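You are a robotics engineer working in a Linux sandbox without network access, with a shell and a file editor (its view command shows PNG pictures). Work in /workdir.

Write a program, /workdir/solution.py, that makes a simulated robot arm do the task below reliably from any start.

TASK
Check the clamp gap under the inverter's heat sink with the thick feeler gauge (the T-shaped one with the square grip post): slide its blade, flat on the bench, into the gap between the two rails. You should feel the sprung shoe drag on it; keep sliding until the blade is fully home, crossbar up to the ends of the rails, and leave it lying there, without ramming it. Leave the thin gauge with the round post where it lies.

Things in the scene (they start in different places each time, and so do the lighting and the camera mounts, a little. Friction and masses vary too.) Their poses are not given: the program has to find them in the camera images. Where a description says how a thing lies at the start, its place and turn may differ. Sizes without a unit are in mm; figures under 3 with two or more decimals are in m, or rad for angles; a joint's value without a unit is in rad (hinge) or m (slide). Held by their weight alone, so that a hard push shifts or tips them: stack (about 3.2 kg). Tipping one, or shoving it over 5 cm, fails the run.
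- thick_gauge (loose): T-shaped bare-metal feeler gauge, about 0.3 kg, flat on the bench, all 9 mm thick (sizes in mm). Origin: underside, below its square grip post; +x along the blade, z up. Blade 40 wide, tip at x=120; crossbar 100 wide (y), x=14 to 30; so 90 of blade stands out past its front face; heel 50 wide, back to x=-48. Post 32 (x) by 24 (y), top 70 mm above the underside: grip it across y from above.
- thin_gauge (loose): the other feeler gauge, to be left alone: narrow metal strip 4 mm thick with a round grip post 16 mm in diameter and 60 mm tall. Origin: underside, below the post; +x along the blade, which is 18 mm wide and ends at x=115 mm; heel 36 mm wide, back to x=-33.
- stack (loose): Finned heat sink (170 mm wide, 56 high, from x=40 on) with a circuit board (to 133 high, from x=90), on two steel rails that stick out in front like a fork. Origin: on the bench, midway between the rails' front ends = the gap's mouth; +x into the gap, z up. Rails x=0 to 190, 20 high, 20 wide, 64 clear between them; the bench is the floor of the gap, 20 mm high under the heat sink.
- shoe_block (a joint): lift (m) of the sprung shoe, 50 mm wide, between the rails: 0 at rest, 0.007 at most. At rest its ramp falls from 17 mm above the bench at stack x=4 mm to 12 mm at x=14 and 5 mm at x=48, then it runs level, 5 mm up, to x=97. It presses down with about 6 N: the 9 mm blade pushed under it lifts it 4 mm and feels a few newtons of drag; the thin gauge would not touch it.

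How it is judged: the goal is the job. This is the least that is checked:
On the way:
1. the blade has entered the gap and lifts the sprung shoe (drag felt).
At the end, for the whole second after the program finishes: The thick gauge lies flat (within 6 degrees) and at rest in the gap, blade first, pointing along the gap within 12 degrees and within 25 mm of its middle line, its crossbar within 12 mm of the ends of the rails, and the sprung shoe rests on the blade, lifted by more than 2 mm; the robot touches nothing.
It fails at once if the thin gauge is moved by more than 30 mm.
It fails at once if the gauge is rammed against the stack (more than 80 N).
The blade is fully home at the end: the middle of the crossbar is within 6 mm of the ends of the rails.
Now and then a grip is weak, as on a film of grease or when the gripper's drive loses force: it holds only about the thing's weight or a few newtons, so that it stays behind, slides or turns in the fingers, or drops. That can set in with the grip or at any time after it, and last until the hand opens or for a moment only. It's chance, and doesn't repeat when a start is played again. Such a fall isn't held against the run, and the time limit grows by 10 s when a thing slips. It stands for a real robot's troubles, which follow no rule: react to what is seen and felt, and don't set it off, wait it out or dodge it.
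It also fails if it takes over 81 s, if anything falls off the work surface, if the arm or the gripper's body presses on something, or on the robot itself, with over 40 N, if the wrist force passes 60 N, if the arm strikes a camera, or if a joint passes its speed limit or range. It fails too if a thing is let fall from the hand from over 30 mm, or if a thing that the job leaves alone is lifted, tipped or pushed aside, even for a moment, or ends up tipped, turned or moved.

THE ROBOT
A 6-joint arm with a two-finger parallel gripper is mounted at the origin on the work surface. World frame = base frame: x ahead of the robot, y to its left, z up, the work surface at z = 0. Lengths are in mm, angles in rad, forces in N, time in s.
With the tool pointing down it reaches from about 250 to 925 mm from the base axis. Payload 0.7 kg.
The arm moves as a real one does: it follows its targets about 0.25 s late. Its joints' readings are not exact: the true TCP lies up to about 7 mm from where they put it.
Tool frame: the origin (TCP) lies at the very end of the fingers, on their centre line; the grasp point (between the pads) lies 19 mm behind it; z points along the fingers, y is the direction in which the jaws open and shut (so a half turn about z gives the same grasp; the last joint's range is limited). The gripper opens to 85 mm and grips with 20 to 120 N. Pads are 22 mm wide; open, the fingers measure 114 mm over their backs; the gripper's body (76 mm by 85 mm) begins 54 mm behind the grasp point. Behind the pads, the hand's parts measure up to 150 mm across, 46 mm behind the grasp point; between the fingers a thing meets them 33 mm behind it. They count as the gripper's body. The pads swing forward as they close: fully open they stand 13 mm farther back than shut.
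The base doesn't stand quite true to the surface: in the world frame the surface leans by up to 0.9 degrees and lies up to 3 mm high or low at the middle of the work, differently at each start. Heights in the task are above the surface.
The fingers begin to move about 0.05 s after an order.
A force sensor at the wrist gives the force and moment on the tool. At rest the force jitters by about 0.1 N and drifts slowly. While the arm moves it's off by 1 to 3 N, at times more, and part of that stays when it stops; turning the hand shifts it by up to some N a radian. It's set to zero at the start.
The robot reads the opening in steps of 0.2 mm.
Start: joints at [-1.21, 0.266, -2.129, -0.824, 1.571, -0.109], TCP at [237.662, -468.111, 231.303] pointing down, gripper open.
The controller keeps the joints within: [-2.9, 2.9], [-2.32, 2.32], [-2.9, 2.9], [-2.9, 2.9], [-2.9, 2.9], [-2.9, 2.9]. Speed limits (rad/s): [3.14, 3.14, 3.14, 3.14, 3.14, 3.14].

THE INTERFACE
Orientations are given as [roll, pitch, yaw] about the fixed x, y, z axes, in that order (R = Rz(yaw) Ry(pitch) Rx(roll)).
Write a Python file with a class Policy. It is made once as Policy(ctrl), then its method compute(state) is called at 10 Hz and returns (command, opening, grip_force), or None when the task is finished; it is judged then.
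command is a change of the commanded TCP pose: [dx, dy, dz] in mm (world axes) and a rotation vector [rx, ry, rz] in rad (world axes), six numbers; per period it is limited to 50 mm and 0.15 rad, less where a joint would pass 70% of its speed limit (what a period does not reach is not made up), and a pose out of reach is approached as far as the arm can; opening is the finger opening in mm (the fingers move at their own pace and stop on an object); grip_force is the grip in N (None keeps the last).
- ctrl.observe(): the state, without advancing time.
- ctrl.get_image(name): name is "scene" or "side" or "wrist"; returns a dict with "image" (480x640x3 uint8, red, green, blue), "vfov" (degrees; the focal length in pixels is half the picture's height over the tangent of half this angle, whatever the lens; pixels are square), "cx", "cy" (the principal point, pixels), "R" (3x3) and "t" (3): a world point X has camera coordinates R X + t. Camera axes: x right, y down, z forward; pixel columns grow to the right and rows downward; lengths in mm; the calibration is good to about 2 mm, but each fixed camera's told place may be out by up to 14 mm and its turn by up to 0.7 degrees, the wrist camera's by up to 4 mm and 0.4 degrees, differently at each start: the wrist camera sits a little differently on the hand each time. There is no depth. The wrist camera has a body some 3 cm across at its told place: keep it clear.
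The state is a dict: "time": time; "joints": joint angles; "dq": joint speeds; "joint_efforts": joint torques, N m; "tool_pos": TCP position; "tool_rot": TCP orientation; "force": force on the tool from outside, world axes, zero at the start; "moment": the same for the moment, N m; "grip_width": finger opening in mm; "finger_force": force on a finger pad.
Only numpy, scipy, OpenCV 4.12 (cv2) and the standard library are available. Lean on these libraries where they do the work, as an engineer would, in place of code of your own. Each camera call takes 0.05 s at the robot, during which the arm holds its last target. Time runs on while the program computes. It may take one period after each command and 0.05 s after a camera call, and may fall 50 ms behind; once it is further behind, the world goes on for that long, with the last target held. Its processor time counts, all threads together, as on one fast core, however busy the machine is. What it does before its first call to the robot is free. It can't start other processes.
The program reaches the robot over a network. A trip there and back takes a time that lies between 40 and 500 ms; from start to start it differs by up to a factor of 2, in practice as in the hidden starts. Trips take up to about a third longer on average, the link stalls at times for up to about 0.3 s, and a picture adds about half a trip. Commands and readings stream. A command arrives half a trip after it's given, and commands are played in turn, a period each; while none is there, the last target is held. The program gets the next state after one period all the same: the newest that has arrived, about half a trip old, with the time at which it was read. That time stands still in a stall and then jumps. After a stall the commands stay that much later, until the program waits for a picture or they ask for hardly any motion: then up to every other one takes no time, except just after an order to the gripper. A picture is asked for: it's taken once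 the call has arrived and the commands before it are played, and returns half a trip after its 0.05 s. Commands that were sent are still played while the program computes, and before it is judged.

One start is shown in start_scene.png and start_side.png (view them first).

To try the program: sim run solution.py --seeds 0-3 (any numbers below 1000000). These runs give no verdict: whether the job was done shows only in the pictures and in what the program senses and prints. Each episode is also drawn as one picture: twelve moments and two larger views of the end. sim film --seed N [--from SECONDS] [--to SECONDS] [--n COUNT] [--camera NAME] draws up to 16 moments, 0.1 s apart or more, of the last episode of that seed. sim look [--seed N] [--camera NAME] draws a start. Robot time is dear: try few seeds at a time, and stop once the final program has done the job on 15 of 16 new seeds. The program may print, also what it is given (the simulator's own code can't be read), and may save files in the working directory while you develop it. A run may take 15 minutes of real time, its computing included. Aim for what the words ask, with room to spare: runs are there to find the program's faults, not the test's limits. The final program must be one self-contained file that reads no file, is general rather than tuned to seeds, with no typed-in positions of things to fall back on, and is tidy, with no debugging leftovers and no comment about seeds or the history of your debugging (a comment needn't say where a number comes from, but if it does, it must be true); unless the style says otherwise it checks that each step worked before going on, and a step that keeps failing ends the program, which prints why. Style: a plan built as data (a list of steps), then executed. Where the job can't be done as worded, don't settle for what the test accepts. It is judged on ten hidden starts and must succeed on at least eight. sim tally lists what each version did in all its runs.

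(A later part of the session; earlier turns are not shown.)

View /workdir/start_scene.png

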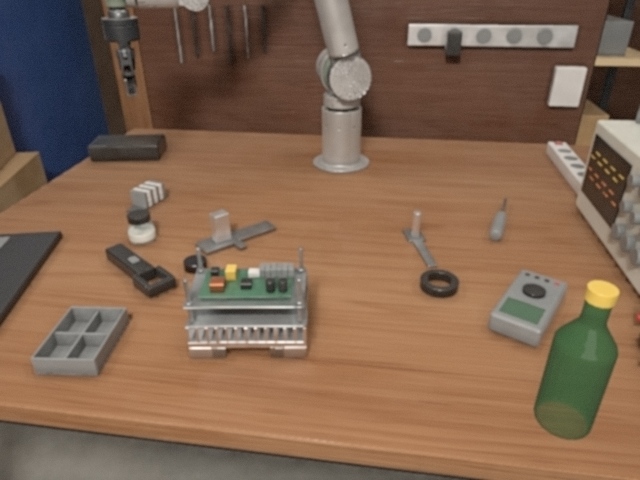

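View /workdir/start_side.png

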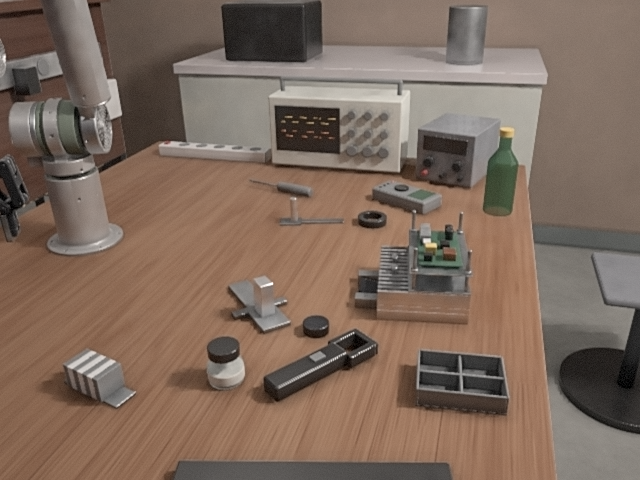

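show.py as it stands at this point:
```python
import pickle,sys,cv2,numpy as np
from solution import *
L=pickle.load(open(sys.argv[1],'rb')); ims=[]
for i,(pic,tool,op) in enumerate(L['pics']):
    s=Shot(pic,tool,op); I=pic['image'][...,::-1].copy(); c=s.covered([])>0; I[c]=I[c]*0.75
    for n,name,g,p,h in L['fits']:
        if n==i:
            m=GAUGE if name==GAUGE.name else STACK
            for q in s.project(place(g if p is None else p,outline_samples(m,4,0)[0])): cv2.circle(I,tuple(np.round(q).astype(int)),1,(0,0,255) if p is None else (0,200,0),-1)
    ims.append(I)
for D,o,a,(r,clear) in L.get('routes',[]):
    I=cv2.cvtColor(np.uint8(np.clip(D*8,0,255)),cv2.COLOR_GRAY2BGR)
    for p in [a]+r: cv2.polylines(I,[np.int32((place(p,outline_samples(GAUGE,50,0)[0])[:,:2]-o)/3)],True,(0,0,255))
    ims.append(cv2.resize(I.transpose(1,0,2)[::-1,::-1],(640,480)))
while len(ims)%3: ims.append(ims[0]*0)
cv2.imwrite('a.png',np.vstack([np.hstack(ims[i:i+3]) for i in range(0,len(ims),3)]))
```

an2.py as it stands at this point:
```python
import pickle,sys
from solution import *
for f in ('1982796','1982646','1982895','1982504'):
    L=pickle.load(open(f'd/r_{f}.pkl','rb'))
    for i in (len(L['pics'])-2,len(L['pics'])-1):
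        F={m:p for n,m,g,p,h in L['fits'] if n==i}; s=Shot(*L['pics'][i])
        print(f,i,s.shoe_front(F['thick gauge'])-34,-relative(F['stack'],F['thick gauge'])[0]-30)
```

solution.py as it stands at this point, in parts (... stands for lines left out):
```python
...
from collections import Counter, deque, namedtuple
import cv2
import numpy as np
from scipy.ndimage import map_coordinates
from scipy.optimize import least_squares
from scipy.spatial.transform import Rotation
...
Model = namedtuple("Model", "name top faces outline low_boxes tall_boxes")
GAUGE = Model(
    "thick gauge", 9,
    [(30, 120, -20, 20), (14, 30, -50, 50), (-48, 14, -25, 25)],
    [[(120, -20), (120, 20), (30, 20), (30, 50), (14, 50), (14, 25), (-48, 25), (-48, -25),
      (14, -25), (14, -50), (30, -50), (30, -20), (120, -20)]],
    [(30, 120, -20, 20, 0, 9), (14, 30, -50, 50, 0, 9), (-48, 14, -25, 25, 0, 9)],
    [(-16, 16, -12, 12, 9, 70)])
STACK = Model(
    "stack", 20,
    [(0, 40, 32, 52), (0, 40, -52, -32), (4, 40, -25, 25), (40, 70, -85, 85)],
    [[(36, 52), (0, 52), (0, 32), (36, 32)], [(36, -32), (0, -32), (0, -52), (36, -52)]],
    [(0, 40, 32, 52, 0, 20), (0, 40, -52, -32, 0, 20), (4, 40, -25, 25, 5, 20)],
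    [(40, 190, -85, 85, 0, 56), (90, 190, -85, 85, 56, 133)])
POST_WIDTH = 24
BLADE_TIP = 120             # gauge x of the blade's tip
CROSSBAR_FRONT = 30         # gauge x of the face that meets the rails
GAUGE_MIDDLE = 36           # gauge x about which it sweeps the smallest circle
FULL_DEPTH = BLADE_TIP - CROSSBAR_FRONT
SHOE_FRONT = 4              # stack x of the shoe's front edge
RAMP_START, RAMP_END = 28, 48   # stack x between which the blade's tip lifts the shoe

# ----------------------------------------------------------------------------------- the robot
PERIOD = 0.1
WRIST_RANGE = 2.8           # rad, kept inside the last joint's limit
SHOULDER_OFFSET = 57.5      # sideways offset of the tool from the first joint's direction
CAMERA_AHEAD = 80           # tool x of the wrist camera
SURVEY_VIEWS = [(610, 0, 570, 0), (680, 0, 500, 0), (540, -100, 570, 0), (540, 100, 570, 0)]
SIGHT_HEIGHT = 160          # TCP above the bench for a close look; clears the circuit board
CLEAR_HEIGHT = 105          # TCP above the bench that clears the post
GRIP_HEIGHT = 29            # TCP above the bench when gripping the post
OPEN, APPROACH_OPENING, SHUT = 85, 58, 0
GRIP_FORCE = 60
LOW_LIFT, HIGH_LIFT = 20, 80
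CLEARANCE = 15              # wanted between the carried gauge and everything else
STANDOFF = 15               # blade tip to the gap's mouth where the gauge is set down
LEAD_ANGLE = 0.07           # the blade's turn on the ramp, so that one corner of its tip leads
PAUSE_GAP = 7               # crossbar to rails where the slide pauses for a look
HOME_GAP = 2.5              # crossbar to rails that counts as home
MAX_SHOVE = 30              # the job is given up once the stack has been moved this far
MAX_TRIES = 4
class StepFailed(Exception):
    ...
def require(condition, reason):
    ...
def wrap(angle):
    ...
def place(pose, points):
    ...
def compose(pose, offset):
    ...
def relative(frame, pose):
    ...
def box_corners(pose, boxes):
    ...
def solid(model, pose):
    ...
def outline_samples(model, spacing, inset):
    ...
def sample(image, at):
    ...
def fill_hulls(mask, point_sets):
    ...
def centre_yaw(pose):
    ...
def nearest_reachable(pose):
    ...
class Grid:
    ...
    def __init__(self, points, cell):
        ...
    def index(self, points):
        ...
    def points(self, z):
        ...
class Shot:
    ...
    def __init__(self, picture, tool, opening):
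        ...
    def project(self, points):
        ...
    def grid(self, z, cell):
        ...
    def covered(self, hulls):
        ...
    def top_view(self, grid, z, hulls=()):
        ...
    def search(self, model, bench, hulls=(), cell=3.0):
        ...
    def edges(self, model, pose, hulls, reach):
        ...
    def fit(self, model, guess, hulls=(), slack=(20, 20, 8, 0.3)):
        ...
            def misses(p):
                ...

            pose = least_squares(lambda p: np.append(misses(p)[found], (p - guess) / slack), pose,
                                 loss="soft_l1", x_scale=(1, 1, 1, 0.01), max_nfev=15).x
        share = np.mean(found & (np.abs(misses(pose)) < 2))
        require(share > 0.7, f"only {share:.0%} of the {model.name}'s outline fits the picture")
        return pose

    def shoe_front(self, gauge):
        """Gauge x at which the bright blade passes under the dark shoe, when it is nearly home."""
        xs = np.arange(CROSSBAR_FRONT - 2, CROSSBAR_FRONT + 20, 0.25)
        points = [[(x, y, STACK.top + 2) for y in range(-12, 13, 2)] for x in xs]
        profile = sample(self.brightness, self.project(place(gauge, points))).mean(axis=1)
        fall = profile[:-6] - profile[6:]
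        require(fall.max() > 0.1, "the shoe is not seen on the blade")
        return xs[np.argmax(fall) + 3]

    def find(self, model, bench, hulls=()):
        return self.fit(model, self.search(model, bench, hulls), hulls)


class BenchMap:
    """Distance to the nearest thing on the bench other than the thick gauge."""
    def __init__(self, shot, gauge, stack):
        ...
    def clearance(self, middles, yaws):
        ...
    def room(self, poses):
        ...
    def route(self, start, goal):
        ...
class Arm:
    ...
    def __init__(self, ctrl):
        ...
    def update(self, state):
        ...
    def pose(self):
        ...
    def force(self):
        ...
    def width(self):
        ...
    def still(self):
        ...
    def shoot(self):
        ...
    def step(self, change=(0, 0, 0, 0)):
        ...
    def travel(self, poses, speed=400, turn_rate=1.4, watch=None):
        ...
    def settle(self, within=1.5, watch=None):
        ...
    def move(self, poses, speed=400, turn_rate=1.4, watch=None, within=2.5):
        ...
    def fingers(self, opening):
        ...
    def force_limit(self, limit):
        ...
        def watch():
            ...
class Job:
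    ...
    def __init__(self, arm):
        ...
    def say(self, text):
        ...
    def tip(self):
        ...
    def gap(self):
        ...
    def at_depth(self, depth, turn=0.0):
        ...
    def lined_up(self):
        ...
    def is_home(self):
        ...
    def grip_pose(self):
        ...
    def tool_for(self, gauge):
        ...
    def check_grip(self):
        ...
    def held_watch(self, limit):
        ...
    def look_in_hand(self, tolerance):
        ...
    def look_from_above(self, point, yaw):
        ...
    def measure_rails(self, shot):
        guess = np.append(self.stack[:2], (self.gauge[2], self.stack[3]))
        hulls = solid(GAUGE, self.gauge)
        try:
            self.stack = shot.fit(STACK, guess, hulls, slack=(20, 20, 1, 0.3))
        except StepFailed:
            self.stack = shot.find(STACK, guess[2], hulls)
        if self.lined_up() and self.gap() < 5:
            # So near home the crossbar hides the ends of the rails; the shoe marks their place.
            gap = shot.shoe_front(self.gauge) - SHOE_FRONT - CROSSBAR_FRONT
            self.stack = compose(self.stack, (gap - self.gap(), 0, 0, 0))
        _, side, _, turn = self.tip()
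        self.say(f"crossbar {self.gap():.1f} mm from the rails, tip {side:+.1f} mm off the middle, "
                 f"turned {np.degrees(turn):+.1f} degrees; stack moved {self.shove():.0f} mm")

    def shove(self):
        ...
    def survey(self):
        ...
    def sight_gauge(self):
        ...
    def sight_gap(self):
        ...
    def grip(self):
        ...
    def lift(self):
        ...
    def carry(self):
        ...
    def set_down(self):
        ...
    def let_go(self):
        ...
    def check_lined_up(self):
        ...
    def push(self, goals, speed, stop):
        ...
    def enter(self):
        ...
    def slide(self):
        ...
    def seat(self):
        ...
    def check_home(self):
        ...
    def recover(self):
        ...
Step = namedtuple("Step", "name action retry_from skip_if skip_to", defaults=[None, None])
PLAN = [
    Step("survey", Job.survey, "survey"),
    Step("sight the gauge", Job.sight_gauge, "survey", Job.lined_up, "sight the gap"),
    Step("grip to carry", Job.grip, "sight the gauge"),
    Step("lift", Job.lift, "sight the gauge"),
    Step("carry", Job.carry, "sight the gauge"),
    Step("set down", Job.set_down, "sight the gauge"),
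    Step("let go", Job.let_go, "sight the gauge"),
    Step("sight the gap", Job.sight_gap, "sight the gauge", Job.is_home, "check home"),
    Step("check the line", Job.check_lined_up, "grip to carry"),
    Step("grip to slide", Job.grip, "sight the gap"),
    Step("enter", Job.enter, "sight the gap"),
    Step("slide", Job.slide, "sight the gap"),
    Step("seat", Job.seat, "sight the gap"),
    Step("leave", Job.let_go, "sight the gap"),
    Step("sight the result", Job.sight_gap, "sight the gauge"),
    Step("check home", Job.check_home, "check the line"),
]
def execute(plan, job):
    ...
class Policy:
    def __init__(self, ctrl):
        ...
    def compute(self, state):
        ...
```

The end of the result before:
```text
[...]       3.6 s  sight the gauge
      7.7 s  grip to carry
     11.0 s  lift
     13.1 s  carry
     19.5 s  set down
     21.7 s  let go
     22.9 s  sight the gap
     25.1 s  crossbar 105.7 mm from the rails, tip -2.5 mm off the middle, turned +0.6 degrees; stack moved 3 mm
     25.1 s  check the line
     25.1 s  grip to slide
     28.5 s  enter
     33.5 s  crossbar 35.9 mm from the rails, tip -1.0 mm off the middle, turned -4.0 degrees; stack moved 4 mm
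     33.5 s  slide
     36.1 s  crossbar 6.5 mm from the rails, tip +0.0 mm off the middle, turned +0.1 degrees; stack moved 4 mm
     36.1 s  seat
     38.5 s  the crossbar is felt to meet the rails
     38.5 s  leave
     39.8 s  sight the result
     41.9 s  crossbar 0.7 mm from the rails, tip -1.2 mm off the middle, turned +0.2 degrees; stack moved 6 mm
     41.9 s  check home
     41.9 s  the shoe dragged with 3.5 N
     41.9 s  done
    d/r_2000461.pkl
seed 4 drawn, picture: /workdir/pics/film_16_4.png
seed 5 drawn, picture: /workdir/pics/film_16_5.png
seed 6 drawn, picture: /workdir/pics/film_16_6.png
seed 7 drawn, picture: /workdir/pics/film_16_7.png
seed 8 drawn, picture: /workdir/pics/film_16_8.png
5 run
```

```bash
cd /workdir; python3 show.py d/r_1995541.pkl; python3 - <<'E'
import pickle,cv2,numpy as np
r=[]
for f,i in (('1982504',8),('2000629',8),('2000629',-1),('1995543',-1),('1995469',-1),('2000461',-1)):
    L=pickle.load(open(f'd/r_{f}.pkl','rb'))
    r.append(cv2.resize(L['pics'][i][0]['image'][:150,190:410,::-1],None,fx=3,fy=3,interpolation=cv2.INTER_CUBIC))
cv2.imwrite('b.png',np.vstack([np.hstack(r[:3]),np.hstack(r[3:])]))
E
```

View /workdir/b.png

View /workdir/a.png

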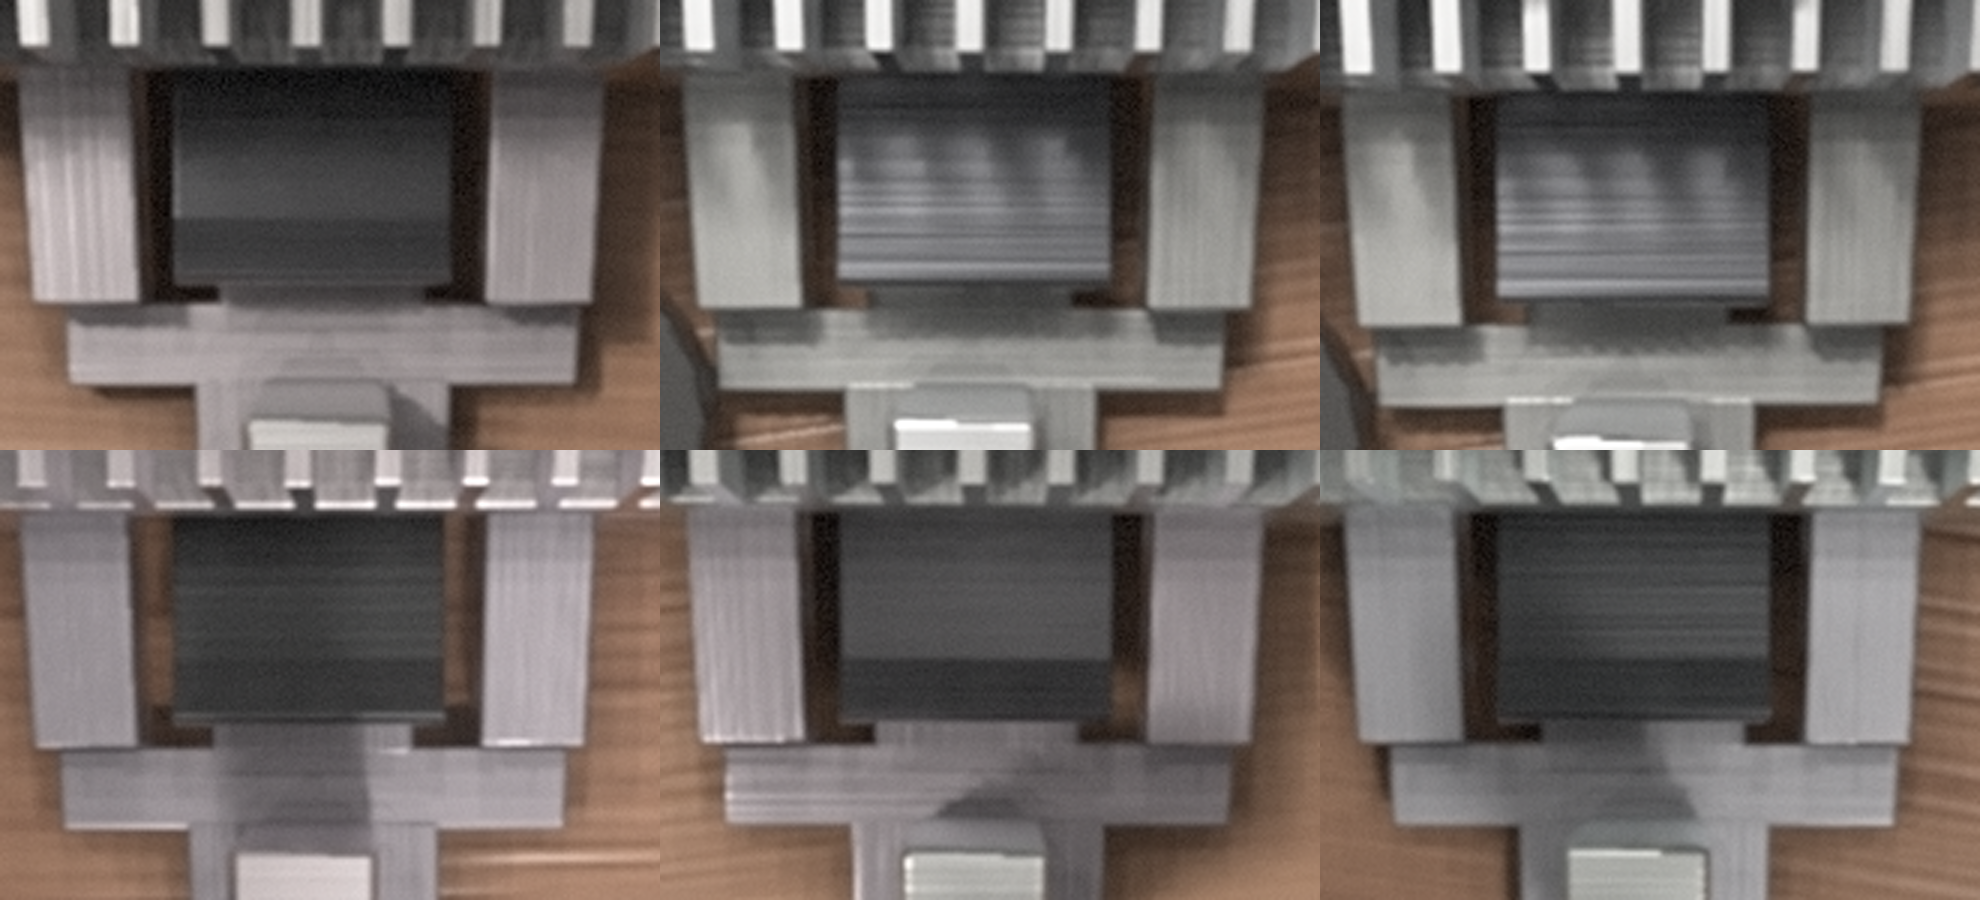

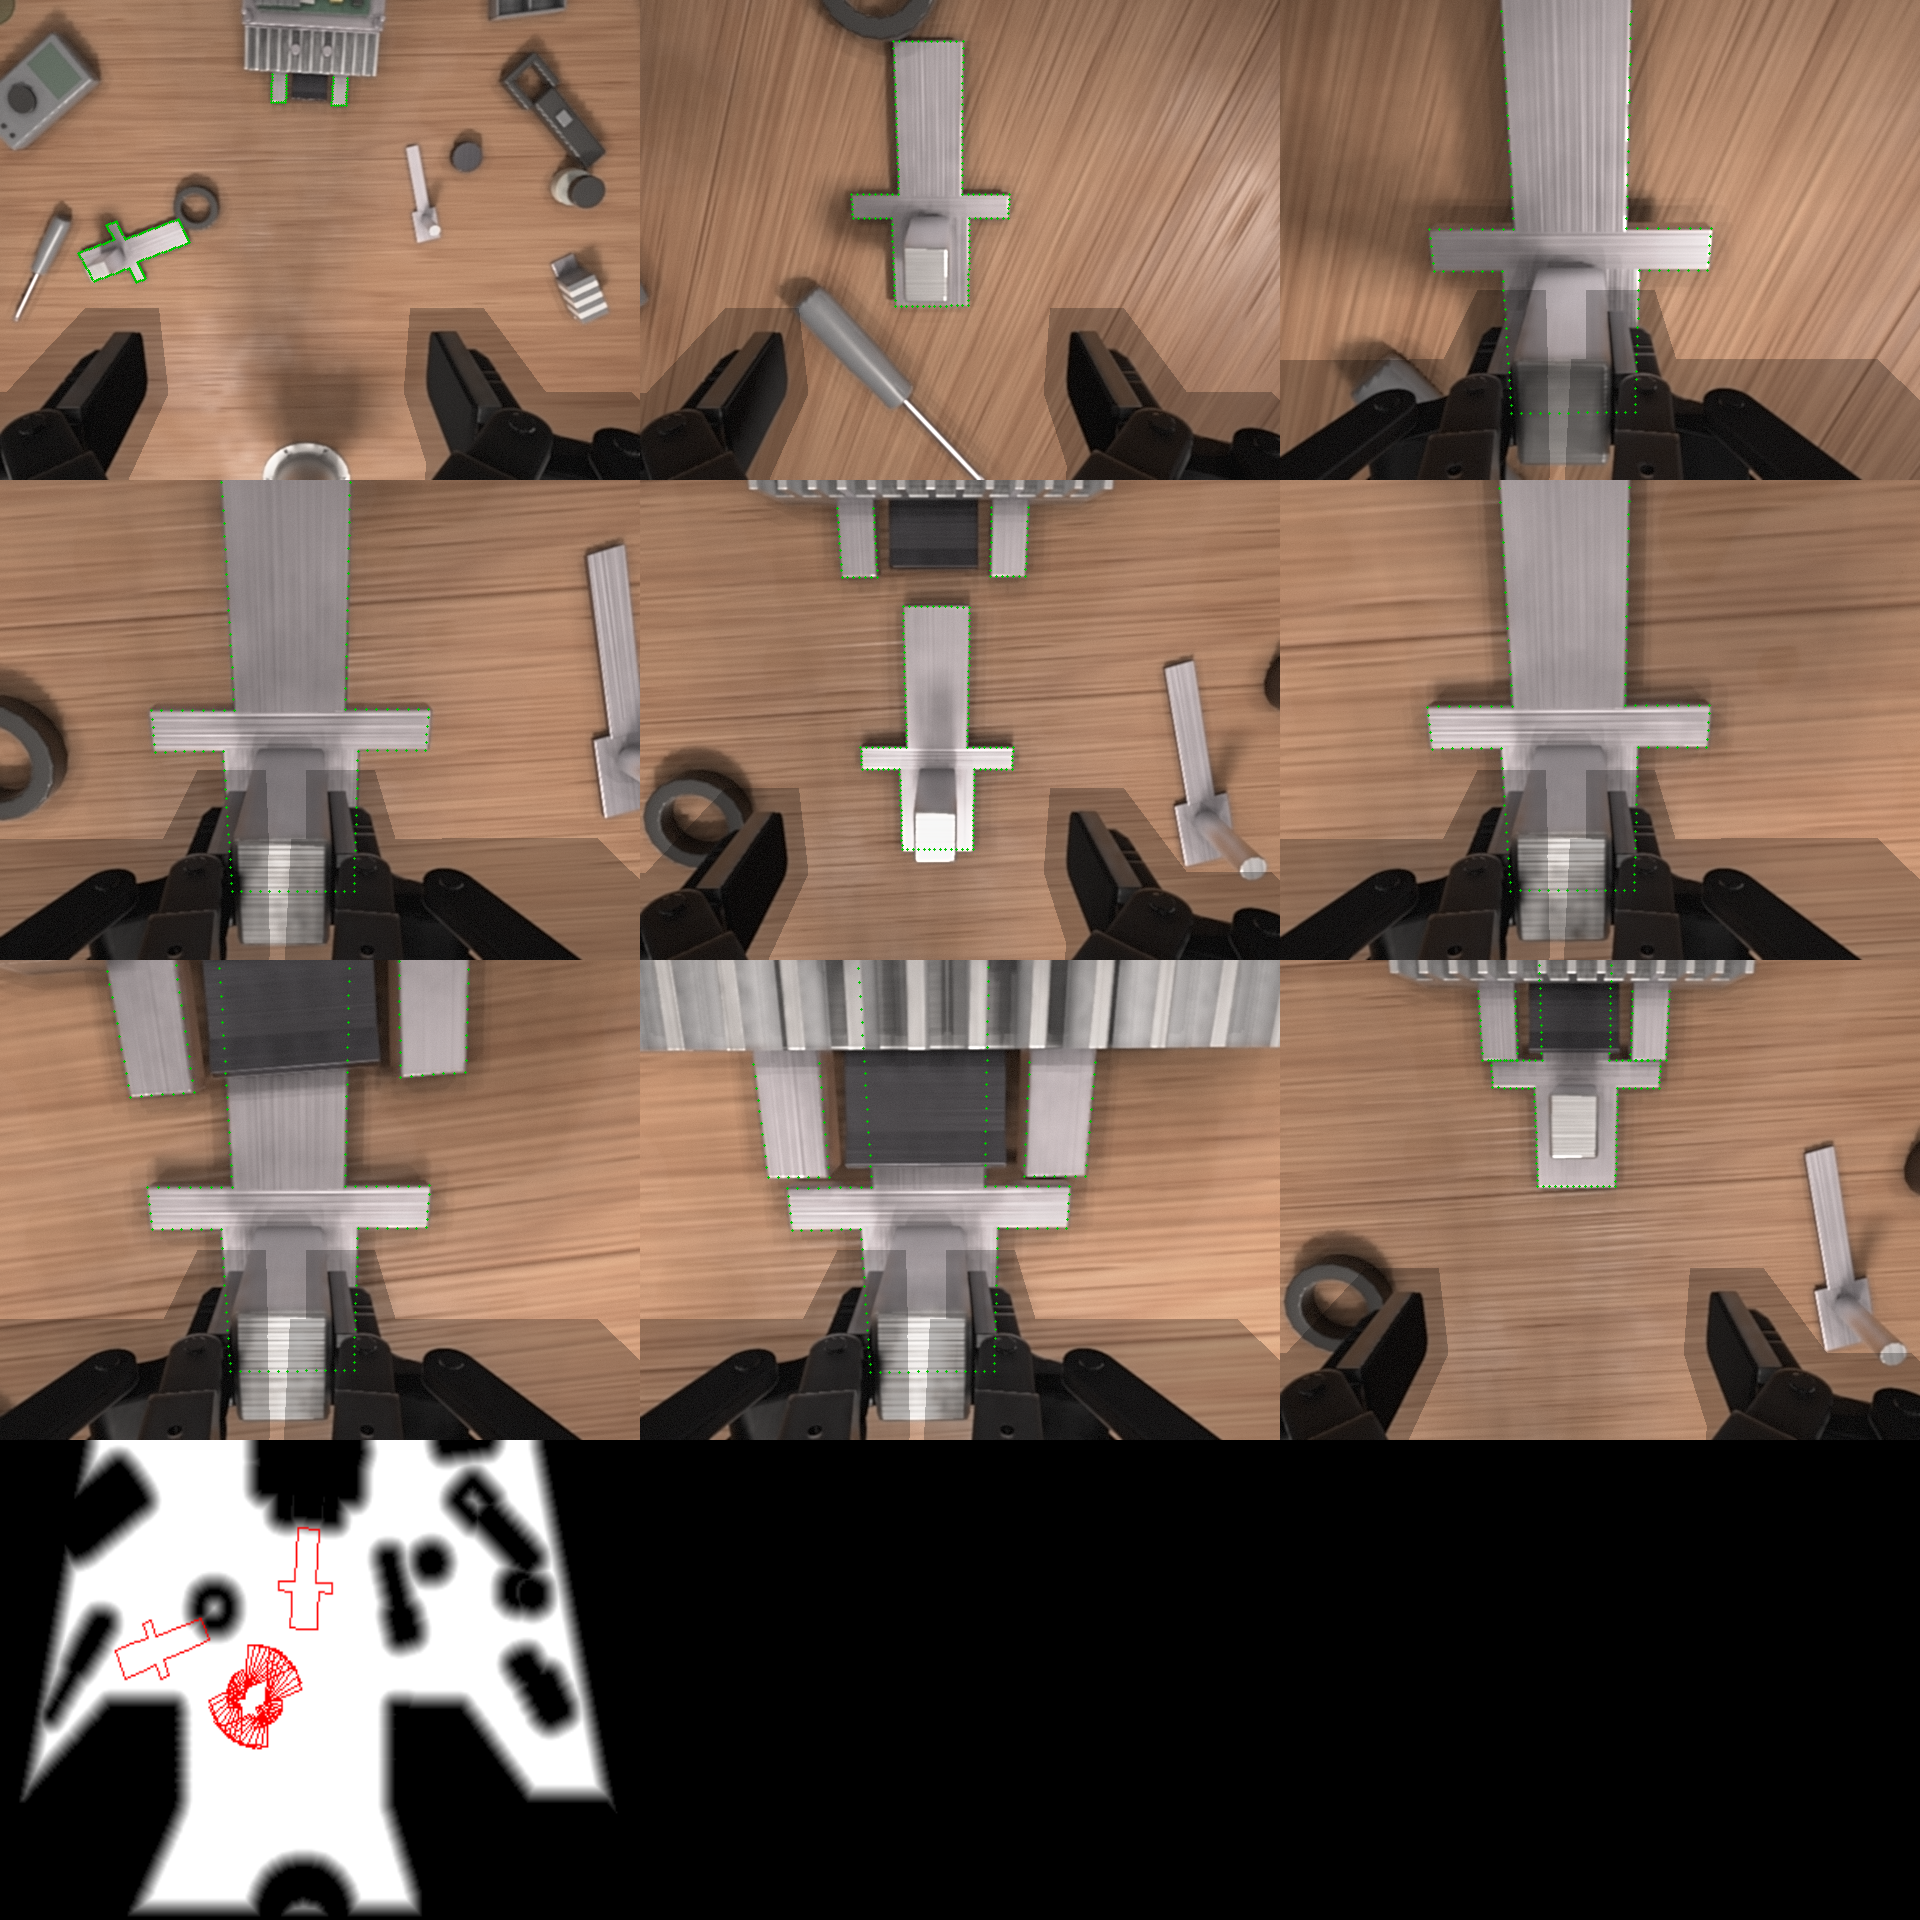

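```bash
cd /workdir; python3 - <<'E'
s=open('solution.py').read()
def rep(a,b):
    global s
    assert s.count(a)==1,a
    s=s.replace(a,b)
def between(a,b,new):
    global s
    i=s.index(a); j=s.index(b,i); s=s[:i]+new+s[j:]
between("    def shoe_front","    def find(self",'''    def sideways_error(self, tool):
        """How far right of where the calibration puts them the open fingers appear, in mm."""
        point = place(tool, (0, 0, 13))
        column, row = np.round(self.project(point)).astype(int)
        rows = self.brightness[row + 5:row + 30]
        fall = rows[:, :-4] - rows[:, 4:]
        depth = (self.R @ point + self.t)[2]
        half = int(OPEN / 2 * self.focal / depth)
        left, right = (np.arange(-25, 26) + column + side * half for side in (-1, 1))
        middle = (left[np.argmin(fall[:, left], axis=1)] + right[np.argmax(fall[:, right], axis=1)]) / 2 + 2
        return np.clip((np.median(middle) - self.project(point)[0]) * depth / self.focal, -5, 5)

''')
between("        if self.lined_up() and self.gap() < 5:","        _, side, _, turn = self.tip()\n        self.say","")
rep('''SHOE_FRONT = 4              # stack x of the shoe's front edge
''','')
rep('''    [[(36, 52), (0, 52), (0, 32), (36, 32)], [(36, -32), (0, -32), (0, -52), (36, -52)]],
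    [(0, 40, 32, 52, 0, 20), (0, 40, -52, -32, 0, 20), (4, 40, -25, 25, 5, 20)],
    [(40, 190, -85, 85, 0, 56), (90''','''    [[(40, 83), (40, 56)], [(36, 52), (0, 52), (0, 32), (36, 32)],
     [(36, -32), (0, -32), (0, -52), (36, -52)], [(40, -56), (40, -83)]],
    [(0, 40, 32, 52, 0, 20), (0, 40, -52, -32, 0, 20), (4, 40, -25, 25, 5, 20),
     (40, 190, -85, 85, 0, 20)],
    [(45, 190, -85, 85, 20, 56), (90''')
open('solution.py','w').write(s)
E
cat > an2.py <<'E'
import pickle,sys,glob
from solution import *
np.set_printoptions(precision=2,suppress=True,linewidth=200)
for f in sorted(glob.glob('d/r_*'))[3:]:
    L=pickle.load(open(f,'rb'))
    F={(n,m):p for n,m,g,p,h in L['fits']}
    s=Shot(*L['pics'][0]); e=s.sideways_error(L['pics'][0][1])
    print(f,'fingers',round(e,2),'inhand y',relative(L['pics'][2][1],F[2,'thick gauge'])[:3], end=' | ')
    for (n,m),p in F.items():
        if m!='stack': continue
        s=Shot(*L['pics'][n]); h=solid(GAUGE,F[n,'thick gauge'])
        pts,px,nn,found=s.edges(STACK,p,h,4); k=pts[:,0]==40
        if k.sum():
            err=np.sum((px-s.project(place(p,pts)))*nn,1)*(s.R@p[:3]+s.t)[2]/s.focal
            q=s.fit(STACK,compose(p,(3,0,0,0)),h,slack=(20,20,1,.3))
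            print(f'{n}: {found[k].sum()}/{k.sum()} {np.median(err[k]):.1f}±{err[k].std():.1f} gap {-relative(q,F[n,"thick gauge"])[0]-30:.1f};',end=' ')
    print()
E
python3 an2.py
for s in $(seq 9 32); do sim look --seed $s --camera side; done | awk '{print $2}' > l.txt; python3 -c "
import cv2,numpy as np
I=[cv2.imread(f.strip())[150:400,130:530].copy() for f in open('l.txt')]
for i,x in enumerate(I): cv2.putText(x,str(i+9),(5,25),0,0.9,(0,255,255),2)
cv2.imwrite('a.png',np.vstack([np.hstack(I[i:i+4]) for i in range(0,24,4)]))"
```

View /workdir/a.png

```text
d/r_1982504.pkl fingers -0.41 inhand y [  0.22   0.45 -31.18] | 0: 23/23 -1.5±1.2 gap 139.2; 4: 24/24 -3.8±1.3 gap 105.9; 7: 24/24 1.9±0.8 gap 5.3; 8: 24/24 -3.5±1.4 gap 3.0; 
d/r_1982646.pkl fingers 0.39 inhand y [ -0.4    3.01 -30.56] | 0: 6/6 -0.1±0.7 gap 111.0; 4: 24/24 -1.7±1.1 gap 106.3; 7: 11/12 -2.9±0.8 gap 36.1; 8: 24/24 1.0±0.4 gap 6.2; 9: 23/24 -2.1±1.2 gap 2.2; 
d/r_1982796.pkl fingers 3.73 inhand y [  0.28   0.   -30.36] | 4: 24/24 -1.9±1.2 gap 105.6; 7: 24/24 0.7±0.3 gap 5.8; 8: 23/24 -3.1±1.5 gap 2.0; 
d/r_1982895.pkl fingers 0.22 inhand y [ -0.85   0.11 -30.54] | 0: 5/5 0.1±0.2 gap 113.3; 4: 24/24 -3.8±1.6 gap 103.8; 7: 24/24 1.3±0.3 gap 8.9; 
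Traceback (most recent call last):
  File "/workdir/an2.py", line 15, in <module>
    q=s.fit(STACK,compose(p,(3,0,0,0)),h,slack=(20,20,1,.3))
  File "/workdir/solution.py", line 264, in fit
    require(share > 0.7, f"only {share:.0%} of the {model.name}'s outline fits the picture")
    ~~~~~~~^^^^^^^^^^^^^^^^^^^^^^^^^^^^^^^^^^^^^^^^^^^^^^^^^^^^^^^^^^^^^^^^^^^^^^^^^^^^^^^^^
  File "/workdir/solution.py", line 74, in require
    raise StepFailed(reason)
solution.StepFailed: only 69% of the stack's outline fits the picture
```

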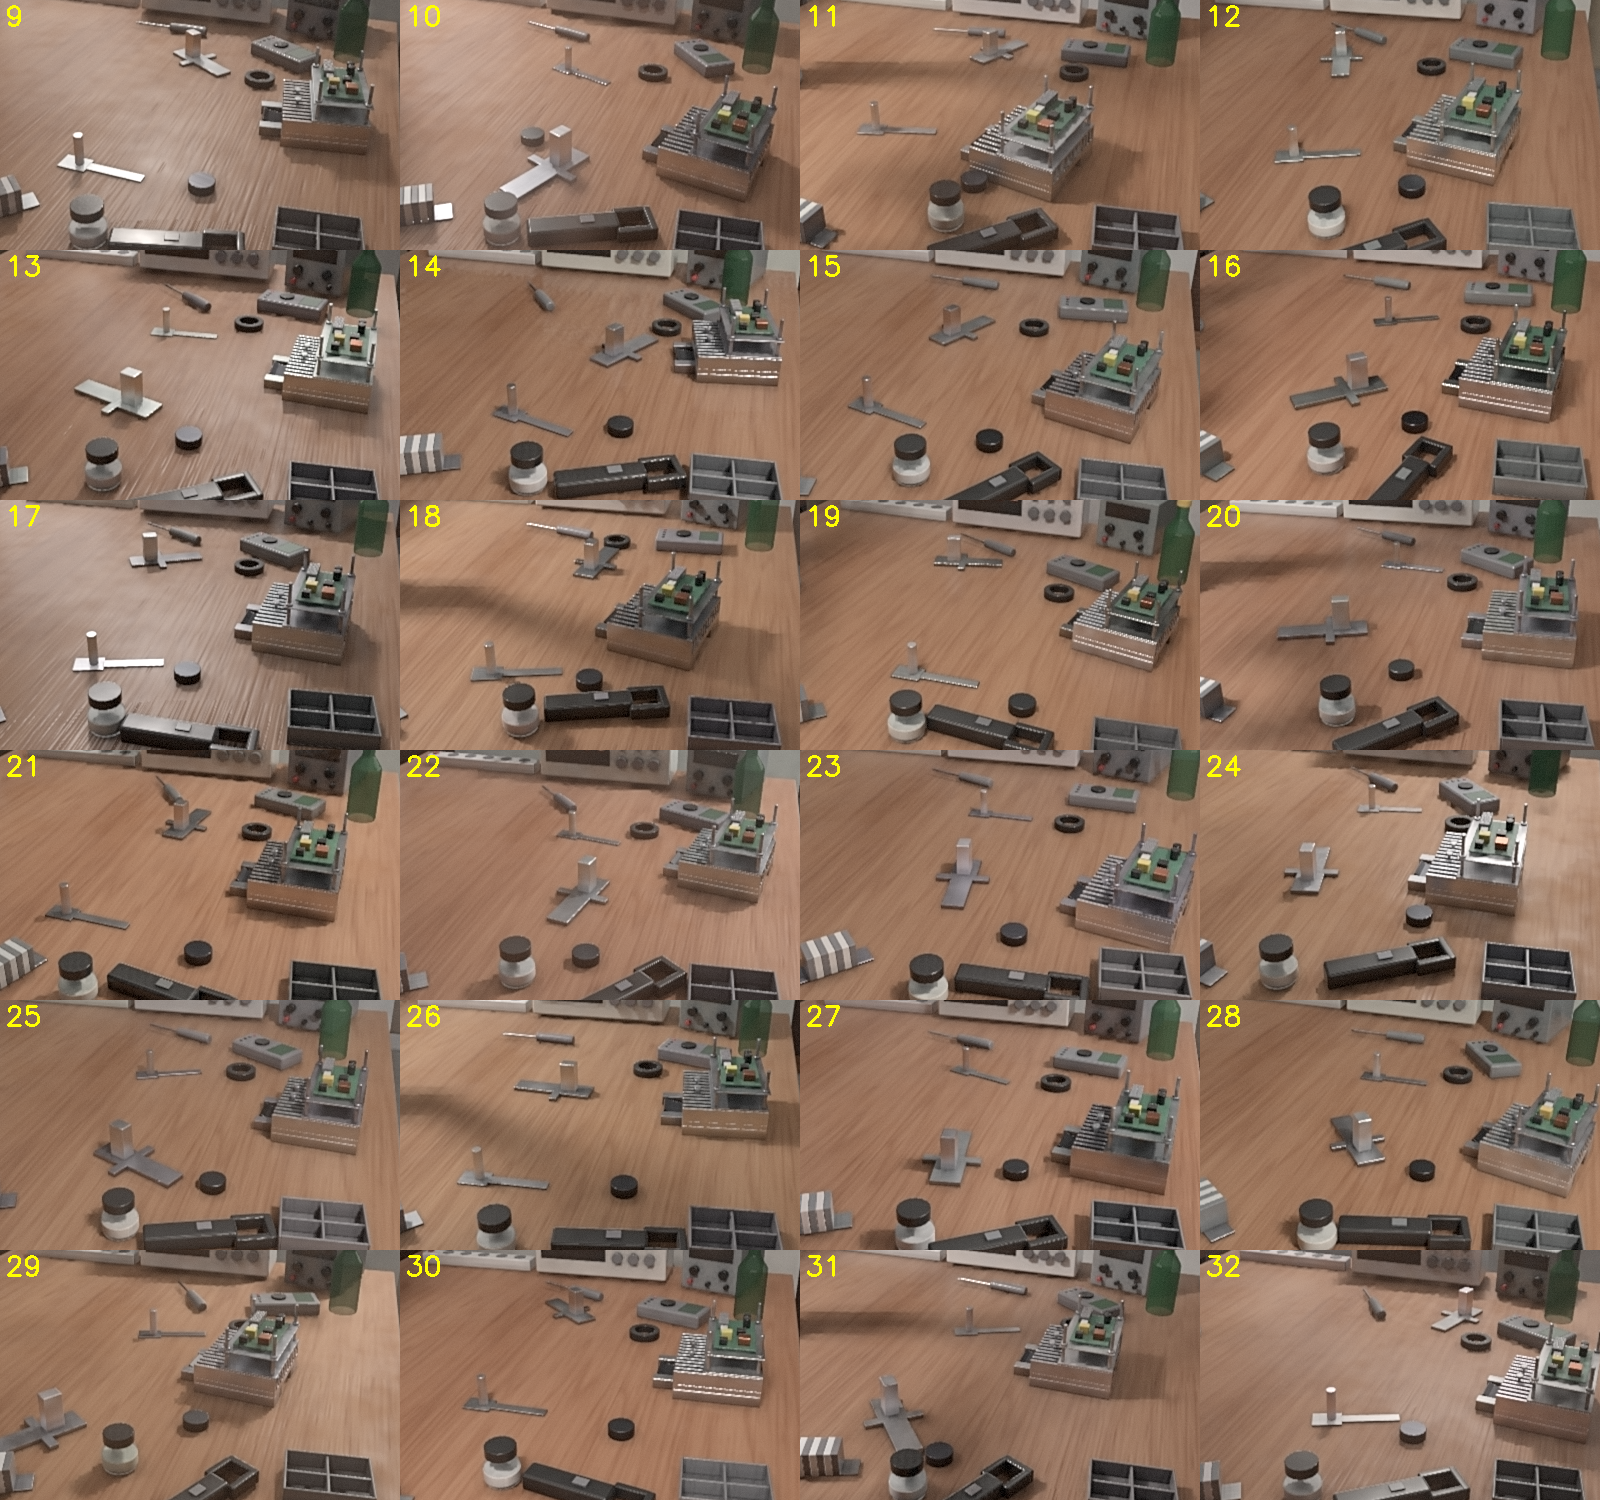

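```bash
cd /workdir; python3 - <<'E'
s=open('solution.py').read()
def rep(a,b):
    global s
    assert s.count(a)==1,a
    s=s.replace(a,b)
def between(a,b,new):
    global s
    i=s.index(a); j=s.index(b,i); s=s[:i]+new+s[j:]
between("    def sideways_error","    def find(self",'''    def bare_strip(self, gauge, stack):
        """Width of the bench that shows between the crossbar and the rails, seen from above."""
        along = np.arange(-3, 22, 0.25) + relative(stack, gauge)[0] + CROSSBAR_FRONT
        points = [[(x, y, GAUGE.top) for x in along] for y in (-40, -37, 37, 40)]
        wood = sample(self.grey, self.project(place(stack, points))) < 0.5
        return wood.sum(axis=1).mean() * 0.25

    def camera_offset(self, tool):
        """The shift to the right (mm) that centres the calibration on the open fingers."""
        point = place(tool, (0, 0, 13))
        centre = self.project(point)
        scale = self.focal / (self.R @ point + self.t)[2]
        rows = self.brightness[int(centre[1]) - 5:int(centre[1]) + 20]
        pads = []
        for side in (-1, 1):
            columns = int(centre[0]) + side * (int(OPEN / 2 * scale) + np.arange(-28, 28))
            darkens = rows[:, columns - 2 * side] - rows[:, columns + 2 * side] > 0.3
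            if darkens.any(axis=1).mean() < 0.8:
                return 0.0
            pads.append(columns[np.argmax(darkens, axis=1)])
        return np.clip((np.median(np.mean(pads, axis=0)) - centre[0]) / scale, -5, 5)

''')
rep('''    [[(40, 83), (40, 56)], [(36, 52), (0, 52), (0, 32), (36, 32)],
     [(36, -32), (0, -32), (0, -52), (36, -52)], [(40, -56), (40, -83)]],
    [(0, 40, 32, 52, 0, 20), (0, 40, -52, -32, 0, 20), (4, 40, -25, 25, 5, 20),
     (40, 190, -85, 85, 0, 20)],
    [(45, 190, -85, 85, 20, 56), (90''','''    [[(36, 52), (0, 52), (0, 32), (36, 32)], [(36, -32), (0, -32), (0, -52), (36, -52)]],
    [(0, 40, 32, 52, 0, 20), (0, 40, -52, -32, 0, 20), (4, 40, -25, 25, 5, 20)],
    [(40, 190, -85, 85, 0, 56), (90''')
open('solution.py','w').write(s)
E
cat > an2.py <<'E'
import pickle,sys,glob
from solution import *
np.set_printoptions(precision=2,suppress=True,linewidth=200)
for f in sorted(glob.glob('d/r_*'))[3:]:
    L=pickle.load(open(f,'rb'))
    F={(n,m):p for n,m,g,p,h in L['fits']}
    e=[Shot(*L['pics'][i]).camera_offset(L['pics'][i][1]) for i in (0,1,4)]
    print(f,'fingers',np.array(e),'inhand y',relative(L['pics'][2][1],F[2,'thick gauge'])[1].round(2), end=' | ')
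    for (n,m),p in F.items():
        if m!='stack' or n<7: continue
        s=Shot(*L['pics'][n]); g=F[n,'thick gauge']
        print(f'{n}: {s.bare_strip(g,p):.1f} / {-relative(p,g)[0]-30:.1f};',end=' ')
    print()
E
python3 an2.py
```

```text
d/r_1982504.pkl fingers [ 0.   -0.56 -0.29] inhand y 0.45 | 7: 3.6 / 6.8; 8: 0.0 / 0.5; 
d/r_1982646.pkl fingers [-0.52 -3.4  -3.18] inhand y 3.01 | 7: 22.0 / 35.3; 8: 2.8 / 6.9; 9: 0.0 / 0.6; 
d/r_1982796.pkl fingers [0.83 0.67 0.64] inhand y 0.0 | 7: 2.7 / 6.4; 8: 0.0 / -0.2; 
d/r_1982895.pkl fingers [ 0.22 -3.09  0.02] inhand y 0.11 | 7: 6.1 / 9.7; 8: 0.0 / -0.6; 
d/r_1995469.pkl fingers [0.   0.66 0.62] inhand y -0.62 | 7: 3.2 / 6.6; 8: 0.0 / -2.3; 
d/r_1995541.pkl fingers [0.54 0.42 0.52] inhand y -1.04 | 7: 2.9 / 6.7; 8: 0.0 / 0.4; 
d/r_1995543.pkl fingers [-0.26 -0.26  0.05] inhand y 0.7 | 7: 2.8 / 6.8; 8: 0.0 / 0.5; 
d/r_2000461.pkl fingers [-2.09 -1.99 -1.97] inhand y 2.23 | 7: 2.7 / 6.5; 8: 0.0 / 0.4; 
d/r_2000629.pkl fingers [ 0.   -1.79 -1.5 ] inhand y 1.82 | 7: 2.8 / 6.7; 8: 0.0 / 0.8; 10: 0.0 / 1.1; 12: 0.0 / 0.7; 14: 0.0 / 0.8;
```

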